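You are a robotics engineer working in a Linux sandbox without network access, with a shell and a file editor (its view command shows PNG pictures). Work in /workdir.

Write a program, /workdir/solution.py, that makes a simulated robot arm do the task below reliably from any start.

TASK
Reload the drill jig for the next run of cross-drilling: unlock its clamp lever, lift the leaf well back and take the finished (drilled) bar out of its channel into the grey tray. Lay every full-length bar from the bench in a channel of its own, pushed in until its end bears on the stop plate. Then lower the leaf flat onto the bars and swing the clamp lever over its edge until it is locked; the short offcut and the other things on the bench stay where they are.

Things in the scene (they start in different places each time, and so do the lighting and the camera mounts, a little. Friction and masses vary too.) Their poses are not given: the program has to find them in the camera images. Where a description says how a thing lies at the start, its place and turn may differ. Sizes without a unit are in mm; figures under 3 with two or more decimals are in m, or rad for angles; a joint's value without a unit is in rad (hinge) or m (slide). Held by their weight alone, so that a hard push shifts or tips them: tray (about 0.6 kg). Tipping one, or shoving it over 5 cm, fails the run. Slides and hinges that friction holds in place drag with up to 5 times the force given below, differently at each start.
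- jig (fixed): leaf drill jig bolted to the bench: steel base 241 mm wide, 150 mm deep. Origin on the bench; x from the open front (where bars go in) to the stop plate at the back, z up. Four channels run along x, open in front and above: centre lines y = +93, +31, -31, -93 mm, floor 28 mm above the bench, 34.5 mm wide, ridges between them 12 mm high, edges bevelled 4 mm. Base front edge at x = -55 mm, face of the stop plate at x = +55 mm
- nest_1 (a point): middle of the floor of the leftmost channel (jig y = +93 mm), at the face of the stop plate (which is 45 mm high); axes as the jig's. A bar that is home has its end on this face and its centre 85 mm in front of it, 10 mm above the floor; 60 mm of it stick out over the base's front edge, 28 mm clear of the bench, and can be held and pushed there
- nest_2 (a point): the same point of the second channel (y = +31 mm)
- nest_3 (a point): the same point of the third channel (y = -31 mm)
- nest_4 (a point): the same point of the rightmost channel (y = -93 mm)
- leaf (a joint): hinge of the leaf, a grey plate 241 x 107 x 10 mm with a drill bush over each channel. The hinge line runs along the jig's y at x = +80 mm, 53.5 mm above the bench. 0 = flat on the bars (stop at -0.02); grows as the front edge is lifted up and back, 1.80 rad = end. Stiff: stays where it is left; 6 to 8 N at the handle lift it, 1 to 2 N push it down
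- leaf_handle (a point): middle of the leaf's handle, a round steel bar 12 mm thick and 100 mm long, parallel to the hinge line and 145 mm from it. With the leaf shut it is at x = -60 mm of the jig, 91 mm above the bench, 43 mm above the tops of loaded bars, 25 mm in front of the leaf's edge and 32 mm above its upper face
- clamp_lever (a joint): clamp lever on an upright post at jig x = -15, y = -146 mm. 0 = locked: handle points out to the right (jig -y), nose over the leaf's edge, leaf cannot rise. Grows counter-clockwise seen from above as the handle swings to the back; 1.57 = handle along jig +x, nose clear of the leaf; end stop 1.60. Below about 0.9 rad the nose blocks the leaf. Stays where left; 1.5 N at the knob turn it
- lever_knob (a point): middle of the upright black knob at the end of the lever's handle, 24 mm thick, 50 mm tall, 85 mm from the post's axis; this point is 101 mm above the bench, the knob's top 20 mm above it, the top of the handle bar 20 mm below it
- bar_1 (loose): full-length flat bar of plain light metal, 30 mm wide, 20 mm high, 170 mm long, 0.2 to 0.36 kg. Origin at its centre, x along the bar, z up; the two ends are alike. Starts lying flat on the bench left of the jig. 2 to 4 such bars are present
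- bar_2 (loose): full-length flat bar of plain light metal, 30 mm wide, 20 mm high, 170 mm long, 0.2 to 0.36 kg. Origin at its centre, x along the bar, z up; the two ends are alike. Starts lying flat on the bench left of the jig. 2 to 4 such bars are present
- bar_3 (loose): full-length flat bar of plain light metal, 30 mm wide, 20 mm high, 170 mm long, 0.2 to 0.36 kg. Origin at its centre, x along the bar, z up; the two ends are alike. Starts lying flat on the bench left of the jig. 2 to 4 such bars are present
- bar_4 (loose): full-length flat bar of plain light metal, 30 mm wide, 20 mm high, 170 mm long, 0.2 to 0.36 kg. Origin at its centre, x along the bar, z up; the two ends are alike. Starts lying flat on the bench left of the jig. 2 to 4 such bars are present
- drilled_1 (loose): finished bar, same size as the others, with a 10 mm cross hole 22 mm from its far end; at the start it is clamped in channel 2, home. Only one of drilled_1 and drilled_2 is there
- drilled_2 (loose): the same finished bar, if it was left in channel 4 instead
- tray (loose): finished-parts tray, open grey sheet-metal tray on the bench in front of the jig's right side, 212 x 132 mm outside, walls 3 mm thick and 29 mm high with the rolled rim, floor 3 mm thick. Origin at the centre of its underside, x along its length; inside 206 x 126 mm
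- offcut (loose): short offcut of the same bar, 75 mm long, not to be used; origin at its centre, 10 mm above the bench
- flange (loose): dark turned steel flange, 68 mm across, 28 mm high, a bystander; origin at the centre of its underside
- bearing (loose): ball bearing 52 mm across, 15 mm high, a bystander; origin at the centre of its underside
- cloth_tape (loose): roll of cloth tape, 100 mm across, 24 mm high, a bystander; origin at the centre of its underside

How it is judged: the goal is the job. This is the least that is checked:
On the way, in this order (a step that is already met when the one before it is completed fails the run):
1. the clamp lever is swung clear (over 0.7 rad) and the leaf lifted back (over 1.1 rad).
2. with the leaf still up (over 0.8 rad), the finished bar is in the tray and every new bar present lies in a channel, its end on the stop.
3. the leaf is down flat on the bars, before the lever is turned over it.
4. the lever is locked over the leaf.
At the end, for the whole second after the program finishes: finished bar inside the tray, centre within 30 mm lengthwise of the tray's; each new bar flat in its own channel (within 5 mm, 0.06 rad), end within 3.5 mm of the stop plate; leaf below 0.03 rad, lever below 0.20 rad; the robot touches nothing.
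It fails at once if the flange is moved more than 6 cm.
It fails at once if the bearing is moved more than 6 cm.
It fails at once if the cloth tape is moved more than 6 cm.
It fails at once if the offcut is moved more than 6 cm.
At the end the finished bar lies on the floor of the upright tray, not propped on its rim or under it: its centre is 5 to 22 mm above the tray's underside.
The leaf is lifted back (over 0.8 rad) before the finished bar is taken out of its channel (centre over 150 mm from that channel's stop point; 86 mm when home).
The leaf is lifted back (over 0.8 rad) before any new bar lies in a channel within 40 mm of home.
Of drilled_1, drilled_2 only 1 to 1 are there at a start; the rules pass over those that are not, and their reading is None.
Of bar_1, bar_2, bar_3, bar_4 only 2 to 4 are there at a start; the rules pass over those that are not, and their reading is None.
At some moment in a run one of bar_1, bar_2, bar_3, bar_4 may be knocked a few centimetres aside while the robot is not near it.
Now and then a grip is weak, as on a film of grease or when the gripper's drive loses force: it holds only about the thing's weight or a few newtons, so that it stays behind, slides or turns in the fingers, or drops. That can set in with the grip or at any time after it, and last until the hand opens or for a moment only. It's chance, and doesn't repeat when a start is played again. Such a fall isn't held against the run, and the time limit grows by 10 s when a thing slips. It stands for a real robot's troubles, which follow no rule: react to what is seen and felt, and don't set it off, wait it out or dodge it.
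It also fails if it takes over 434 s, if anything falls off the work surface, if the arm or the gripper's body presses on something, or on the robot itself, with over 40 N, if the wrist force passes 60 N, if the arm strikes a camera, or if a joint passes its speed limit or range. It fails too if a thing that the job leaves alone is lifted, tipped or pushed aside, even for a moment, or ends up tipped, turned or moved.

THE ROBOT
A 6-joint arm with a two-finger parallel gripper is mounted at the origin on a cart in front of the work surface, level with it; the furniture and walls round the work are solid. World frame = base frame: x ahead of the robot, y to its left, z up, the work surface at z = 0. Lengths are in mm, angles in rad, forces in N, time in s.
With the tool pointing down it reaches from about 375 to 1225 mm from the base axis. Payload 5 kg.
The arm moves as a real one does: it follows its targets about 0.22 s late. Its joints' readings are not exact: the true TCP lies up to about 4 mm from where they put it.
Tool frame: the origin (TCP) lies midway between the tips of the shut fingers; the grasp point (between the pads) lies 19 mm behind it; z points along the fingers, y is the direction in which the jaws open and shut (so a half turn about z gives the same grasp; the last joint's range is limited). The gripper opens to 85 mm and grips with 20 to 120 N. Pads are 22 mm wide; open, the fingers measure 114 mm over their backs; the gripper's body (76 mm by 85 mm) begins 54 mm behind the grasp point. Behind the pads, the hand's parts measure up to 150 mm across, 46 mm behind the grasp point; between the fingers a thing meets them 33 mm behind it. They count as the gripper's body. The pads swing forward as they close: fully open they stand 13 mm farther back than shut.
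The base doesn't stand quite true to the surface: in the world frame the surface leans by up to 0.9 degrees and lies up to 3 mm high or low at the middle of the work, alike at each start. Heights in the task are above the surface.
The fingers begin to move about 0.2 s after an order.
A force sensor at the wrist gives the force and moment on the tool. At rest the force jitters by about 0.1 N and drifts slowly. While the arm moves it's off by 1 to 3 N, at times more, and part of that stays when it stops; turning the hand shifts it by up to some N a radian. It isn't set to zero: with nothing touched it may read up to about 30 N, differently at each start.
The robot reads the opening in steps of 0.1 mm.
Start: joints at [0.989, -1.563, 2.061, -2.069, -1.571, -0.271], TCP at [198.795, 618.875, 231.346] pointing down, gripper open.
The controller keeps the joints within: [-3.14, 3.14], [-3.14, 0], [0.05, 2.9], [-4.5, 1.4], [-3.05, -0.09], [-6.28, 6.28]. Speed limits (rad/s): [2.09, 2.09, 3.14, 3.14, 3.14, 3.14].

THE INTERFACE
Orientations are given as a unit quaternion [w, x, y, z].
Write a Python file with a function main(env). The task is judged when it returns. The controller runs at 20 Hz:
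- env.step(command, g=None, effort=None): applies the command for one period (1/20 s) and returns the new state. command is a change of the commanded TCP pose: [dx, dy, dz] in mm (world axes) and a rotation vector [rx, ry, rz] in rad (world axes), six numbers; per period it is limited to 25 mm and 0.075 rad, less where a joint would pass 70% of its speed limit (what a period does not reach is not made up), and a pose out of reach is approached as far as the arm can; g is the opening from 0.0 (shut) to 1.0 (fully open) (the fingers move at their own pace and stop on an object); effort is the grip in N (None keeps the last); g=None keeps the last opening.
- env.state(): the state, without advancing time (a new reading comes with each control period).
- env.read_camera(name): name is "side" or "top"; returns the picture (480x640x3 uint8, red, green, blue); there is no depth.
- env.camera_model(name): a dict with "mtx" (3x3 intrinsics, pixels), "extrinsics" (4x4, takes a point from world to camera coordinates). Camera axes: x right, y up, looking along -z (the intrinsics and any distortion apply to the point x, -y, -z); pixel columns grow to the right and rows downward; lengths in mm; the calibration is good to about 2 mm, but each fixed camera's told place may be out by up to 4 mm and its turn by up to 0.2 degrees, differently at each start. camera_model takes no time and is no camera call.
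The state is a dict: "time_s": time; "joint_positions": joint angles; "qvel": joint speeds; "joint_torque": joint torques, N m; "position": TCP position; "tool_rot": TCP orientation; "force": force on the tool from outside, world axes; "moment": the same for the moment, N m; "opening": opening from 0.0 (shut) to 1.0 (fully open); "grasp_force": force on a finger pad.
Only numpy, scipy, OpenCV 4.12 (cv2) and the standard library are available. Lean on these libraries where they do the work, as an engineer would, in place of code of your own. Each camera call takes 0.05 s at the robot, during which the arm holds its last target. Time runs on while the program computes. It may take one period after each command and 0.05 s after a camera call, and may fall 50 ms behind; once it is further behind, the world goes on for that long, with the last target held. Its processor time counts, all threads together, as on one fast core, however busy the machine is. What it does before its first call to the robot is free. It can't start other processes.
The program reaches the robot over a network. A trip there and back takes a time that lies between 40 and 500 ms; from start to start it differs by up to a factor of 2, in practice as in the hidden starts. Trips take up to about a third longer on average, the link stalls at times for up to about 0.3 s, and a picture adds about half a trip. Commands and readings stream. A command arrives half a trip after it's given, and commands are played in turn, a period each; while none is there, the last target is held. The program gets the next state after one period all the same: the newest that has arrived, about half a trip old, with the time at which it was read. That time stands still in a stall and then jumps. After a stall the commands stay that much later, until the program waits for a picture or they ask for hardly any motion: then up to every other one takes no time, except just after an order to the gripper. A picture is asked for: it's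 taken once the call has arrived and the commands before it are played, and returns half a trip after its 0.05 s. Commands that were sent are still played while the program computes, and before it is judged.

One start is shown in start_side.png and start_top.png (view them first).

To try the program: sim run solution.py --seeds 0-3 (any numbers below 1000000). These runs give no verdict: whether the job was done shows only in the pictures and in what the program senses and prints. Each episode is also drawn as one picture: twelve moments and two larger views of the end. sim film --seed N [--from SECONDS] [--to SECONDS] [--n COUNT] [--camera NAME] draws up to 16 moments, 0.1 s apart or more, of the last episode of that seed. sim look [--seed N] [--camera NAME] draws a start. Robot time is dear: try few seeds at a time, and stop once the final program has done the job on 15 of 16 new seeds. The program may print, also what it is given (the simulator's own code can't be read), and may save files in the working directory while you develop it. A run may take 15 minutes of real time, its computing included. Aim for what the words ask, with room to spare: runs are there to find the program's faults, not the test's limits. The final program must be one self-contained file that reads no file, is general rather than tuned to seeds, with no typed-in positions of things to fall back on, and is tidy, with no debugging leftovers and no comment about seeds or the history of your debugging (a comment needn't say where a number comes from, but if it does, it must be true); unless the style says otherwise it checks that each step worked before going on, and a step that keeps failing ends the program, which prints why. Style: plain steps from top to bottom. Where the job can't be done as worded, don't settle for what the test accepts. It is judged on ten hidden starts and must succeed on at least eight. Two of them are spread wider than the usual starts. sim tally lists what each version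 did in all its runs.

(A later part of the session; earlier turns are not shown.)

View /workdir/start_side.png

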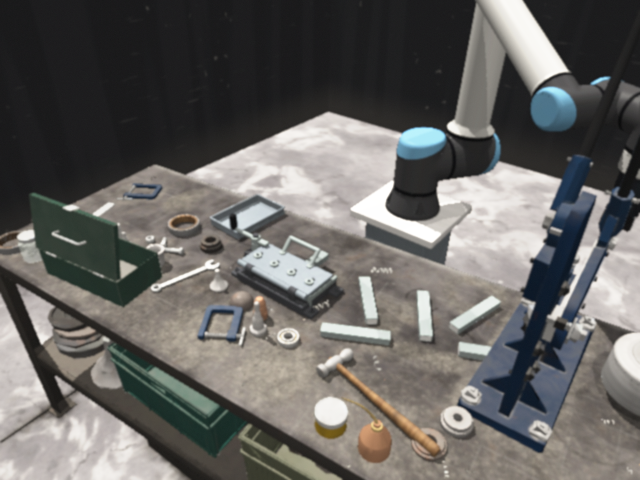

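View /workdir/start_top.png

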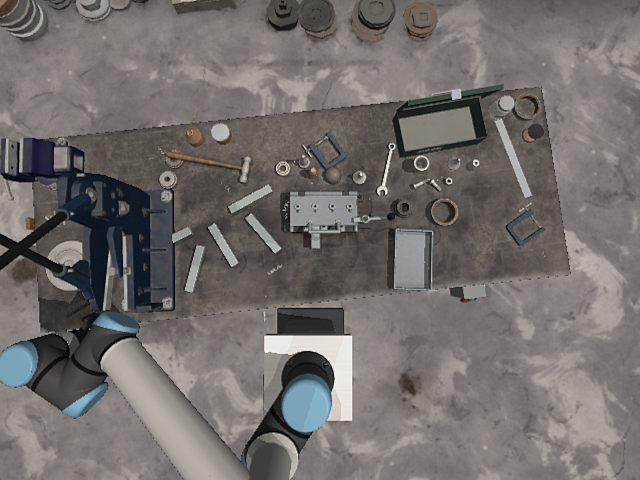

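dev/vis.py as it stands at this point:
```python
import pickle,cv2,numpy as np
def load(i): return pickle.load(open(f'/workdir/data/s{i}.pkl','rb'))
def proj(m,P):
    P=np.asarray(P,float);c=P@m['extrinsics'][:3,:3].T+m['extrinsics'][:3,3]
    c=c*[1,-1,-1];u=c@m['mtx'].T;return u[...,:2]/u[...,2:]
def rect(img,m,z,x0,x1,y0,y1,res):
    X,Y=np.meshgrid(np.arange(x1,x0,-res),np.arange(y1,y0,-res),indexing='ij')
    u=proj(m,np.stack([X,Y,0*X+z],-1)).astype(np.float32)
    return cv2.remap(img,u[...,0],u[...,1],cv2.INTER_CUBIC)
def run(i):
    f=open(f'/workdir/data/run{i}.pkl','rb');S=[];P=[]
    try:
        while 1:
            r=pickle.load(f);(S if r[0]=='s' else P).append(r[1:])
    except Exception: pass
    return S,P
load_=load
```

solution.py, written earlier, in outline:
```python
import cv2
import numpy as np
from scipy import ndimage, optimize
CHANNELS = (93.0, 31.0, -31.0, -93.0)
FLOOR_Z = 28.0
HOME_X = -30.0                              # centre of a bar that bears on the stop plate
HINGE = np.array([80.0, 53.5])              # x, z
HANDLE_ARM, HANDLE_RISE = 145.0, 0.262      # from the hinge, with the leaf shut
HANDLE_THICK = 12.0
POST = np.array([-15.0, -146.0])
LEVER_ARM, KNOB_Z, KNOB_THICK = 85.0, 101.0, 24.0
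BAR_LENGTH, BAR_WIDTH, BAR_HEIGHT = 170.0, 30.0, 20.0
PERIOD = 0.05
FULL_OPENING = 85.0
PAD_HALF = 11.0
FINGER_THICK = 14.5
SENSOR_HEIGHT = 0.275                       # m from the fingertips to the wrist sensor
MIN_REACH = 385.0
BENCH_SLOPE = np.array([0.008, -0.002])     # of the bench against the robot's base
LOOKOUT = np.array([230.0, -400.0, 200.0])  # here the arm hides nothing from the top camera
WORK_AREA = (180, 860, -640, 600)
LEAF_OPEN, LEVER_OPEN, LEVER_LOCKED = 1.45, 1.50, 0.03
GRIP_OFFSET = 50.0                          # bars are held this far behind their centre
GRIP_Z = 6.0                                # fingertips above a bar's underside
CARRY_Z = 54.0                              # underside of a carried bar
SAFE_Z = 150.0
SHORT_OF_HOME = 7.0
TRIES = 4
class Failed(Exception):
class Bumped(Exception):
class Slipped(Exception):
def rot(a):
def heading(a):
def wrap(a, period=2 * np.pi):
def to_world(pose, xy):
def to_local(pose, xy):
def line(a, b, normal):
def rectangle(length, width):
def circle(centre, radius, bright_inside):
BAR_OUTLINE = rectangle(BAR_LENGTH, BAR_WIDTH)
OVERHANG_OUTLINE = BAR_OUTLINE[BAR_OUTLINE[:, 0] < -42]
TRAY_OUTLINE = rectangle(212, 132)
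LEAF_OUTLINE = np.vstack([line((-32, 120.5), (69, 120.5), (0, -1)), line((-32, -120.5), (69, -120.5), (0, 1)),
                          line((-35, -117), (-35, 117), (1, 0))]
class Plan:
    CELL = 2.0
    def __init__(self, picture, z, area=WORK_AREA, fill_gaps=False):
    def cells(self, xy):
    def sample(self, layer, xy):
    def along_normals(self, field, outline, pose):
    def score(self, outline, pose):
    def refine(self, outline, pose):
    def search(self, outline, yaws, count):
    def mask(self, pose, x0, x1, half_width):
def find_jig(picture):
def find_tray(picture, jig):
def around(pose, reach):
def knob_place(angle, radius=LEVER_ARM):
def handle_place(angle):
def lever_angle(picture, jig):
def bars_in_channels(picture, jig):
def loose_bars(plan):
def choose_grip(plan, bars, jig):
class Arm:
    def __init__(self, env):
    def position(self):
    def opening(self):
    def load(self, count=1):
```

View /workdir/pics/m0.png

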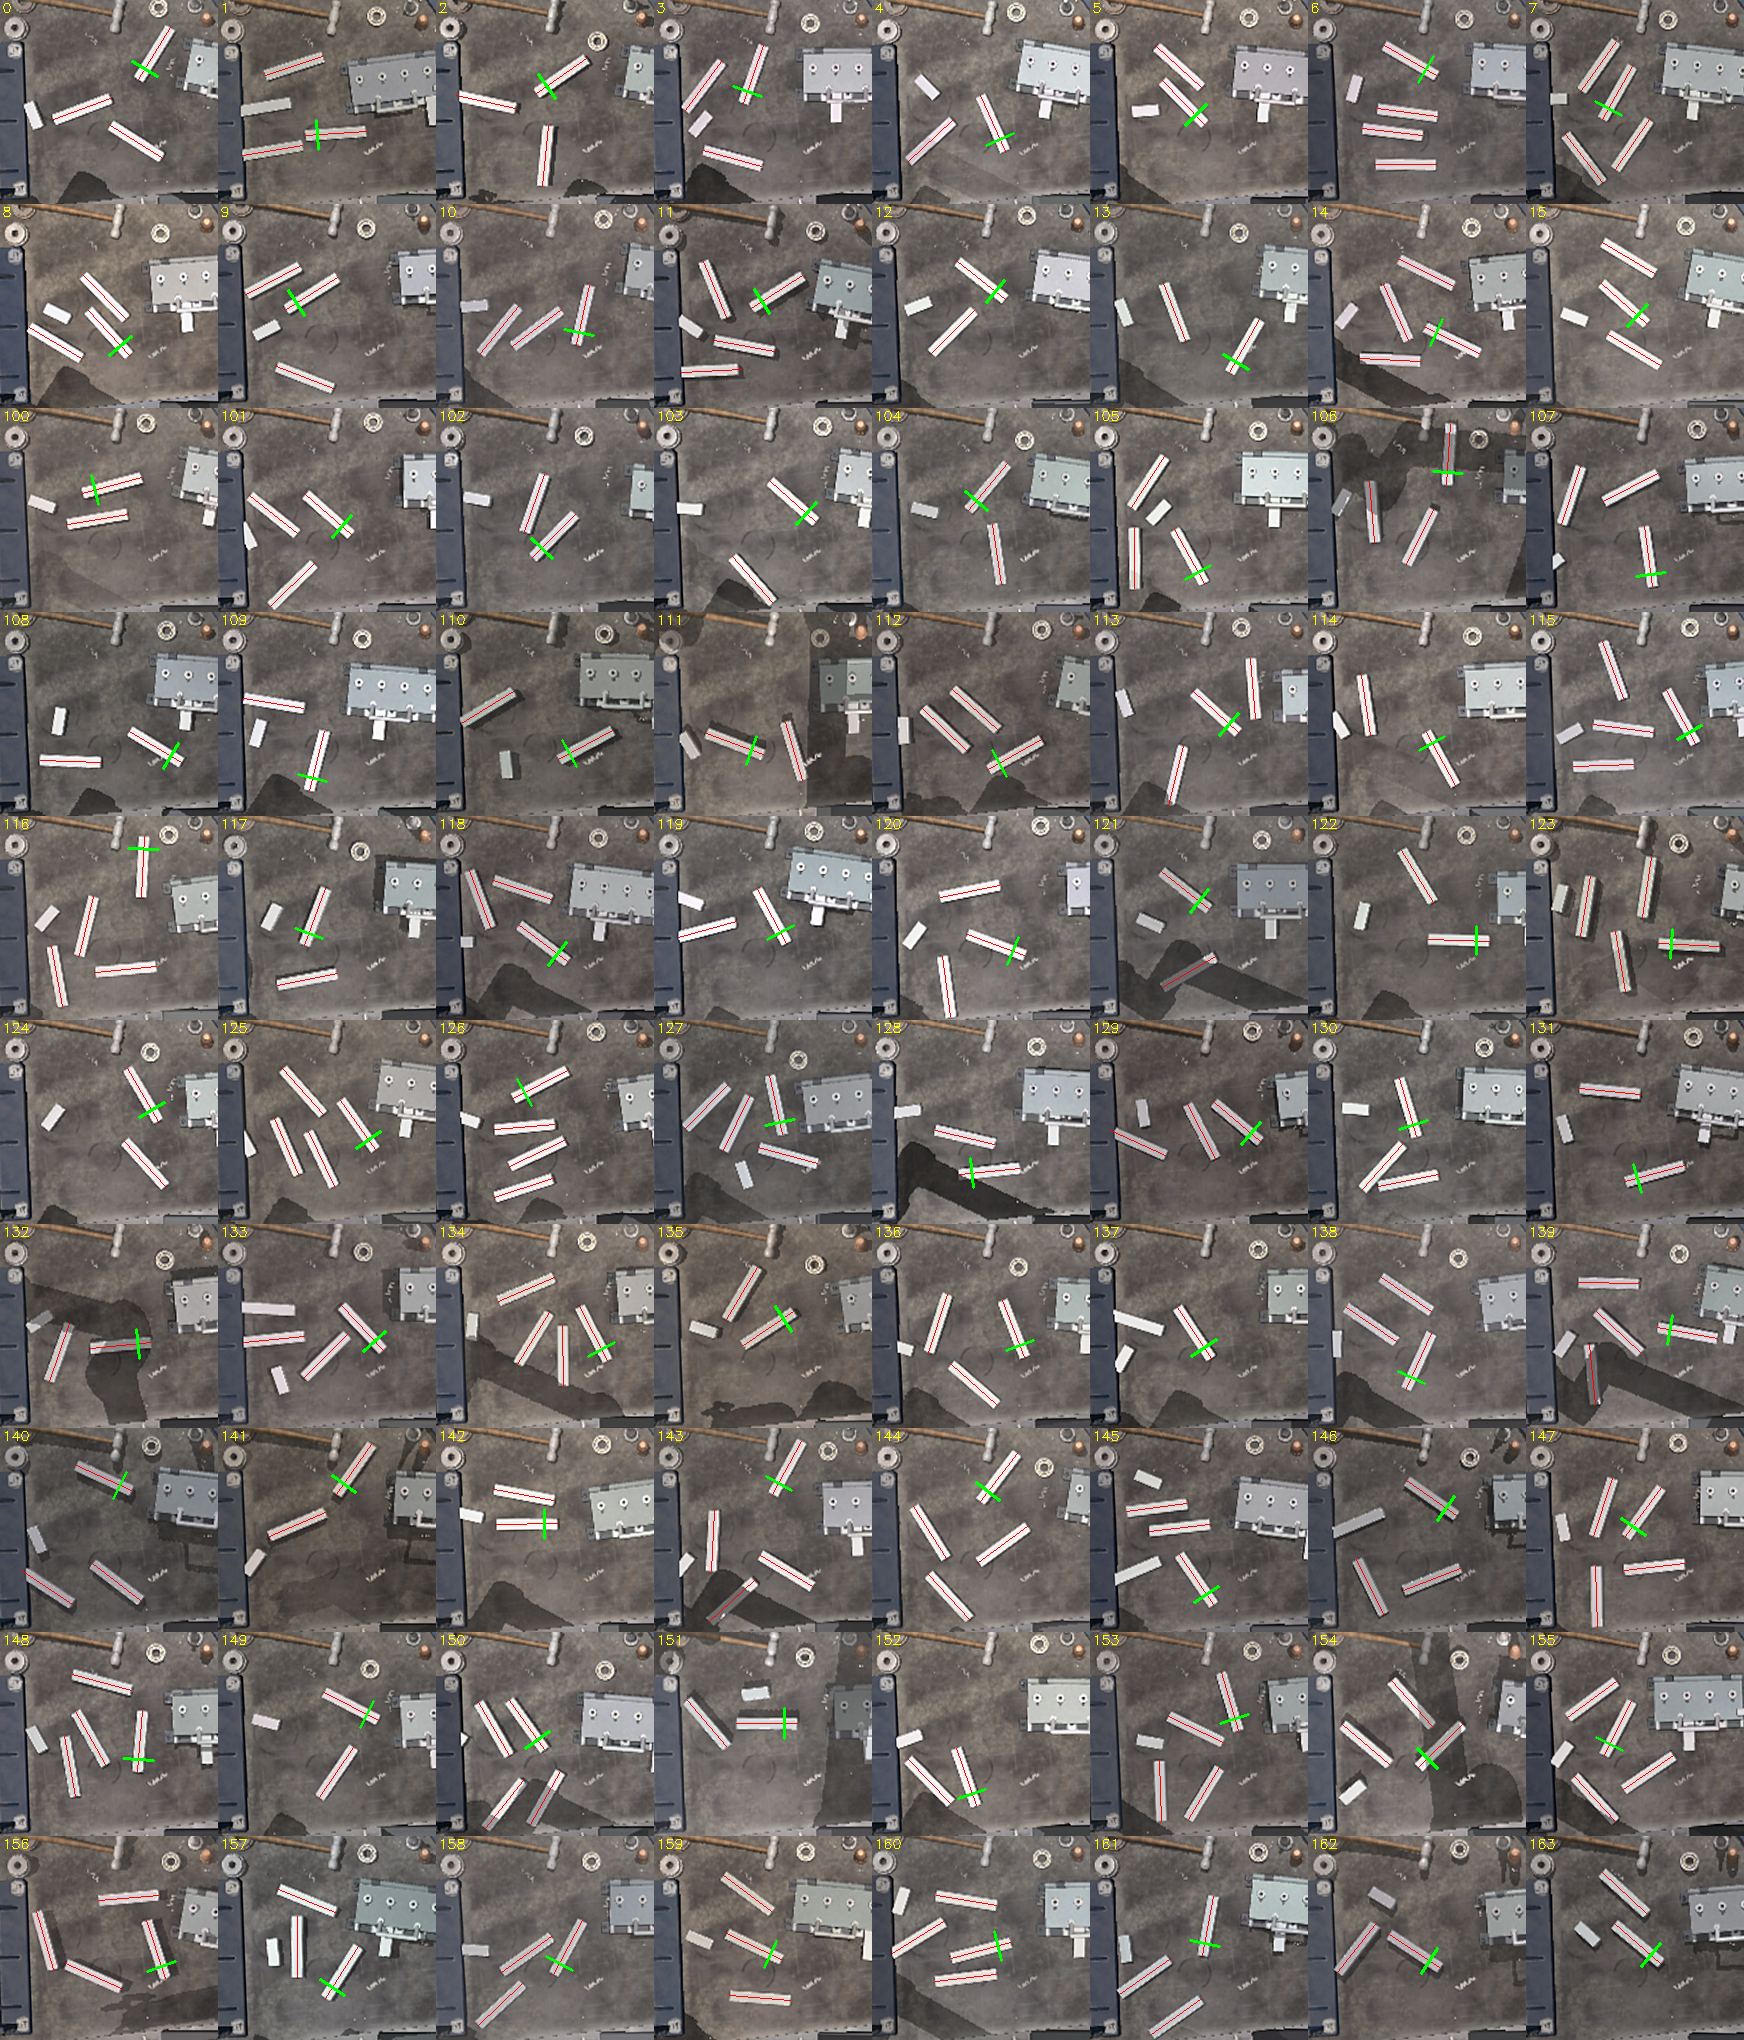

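```bash
cd /workdir; cat > dev/t3.py <<'E'
import sys;sys.path[:0]=['dev','.']
from vis import *; from solution import *
np.set_printoptions(precision=2,suppress=True,linewidth=200)
R=[]
for i in list(range(16))+list(range(100,164)):
    d=load_(i);a=rect(d['top'],d['top_m'],20,330,630,505,545,3).reshape(-1,3).astype(float)
    b=rect(d['top'],d['top_m'],20,330,630,100,450,3).reshape(-1,3).astype(float)
    m=np.median(a,0);n=np.median(b,0);R.append([*m,m[2]/m[0],*n,n[2]/n[0],np.percentile(b[:,2]/b[:,0],99)])
R=np.array(R);print(R.min(0),R.max(0),sep='\n');print(np.ptp(R[:,3]/R[:,7]),(R[:,3]/R[:,7]).min())
ims=[]
for i in (1,8,11,14,106,110,111,117,123,132,141,151,154,158,162,163):
    d=load_(i);ims.append(rect(d['top'][...,::-1].copy(),d['top_m'],27,290,620,-520,-170,.9))
cv2.imwrite('pics/m0.png',np.vstack([np.hstack(ims[i:i+4]) for i in range(0,16,4)]))
E
python3 dev/t3.py
```

View /workdir/pics/m0.png

```text
[60.   64.   75.    1.08 84.   79.   73.    0.84   nan]
[ 92.    96.   107.     1.32 125.   115.   109.     0.96    nan]
0.3204726804726805 1.2561038961038962
/workdir/dev/t3.py:8: RuntimeWarning: invalid value encountered in divide
  m=np.median(a,0);n=np.median(b,0);R.append([*m,m[2]/m[0],*n,n[2]/n[0],np.percentile(b[:,2]/b[:,0],99)])
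```

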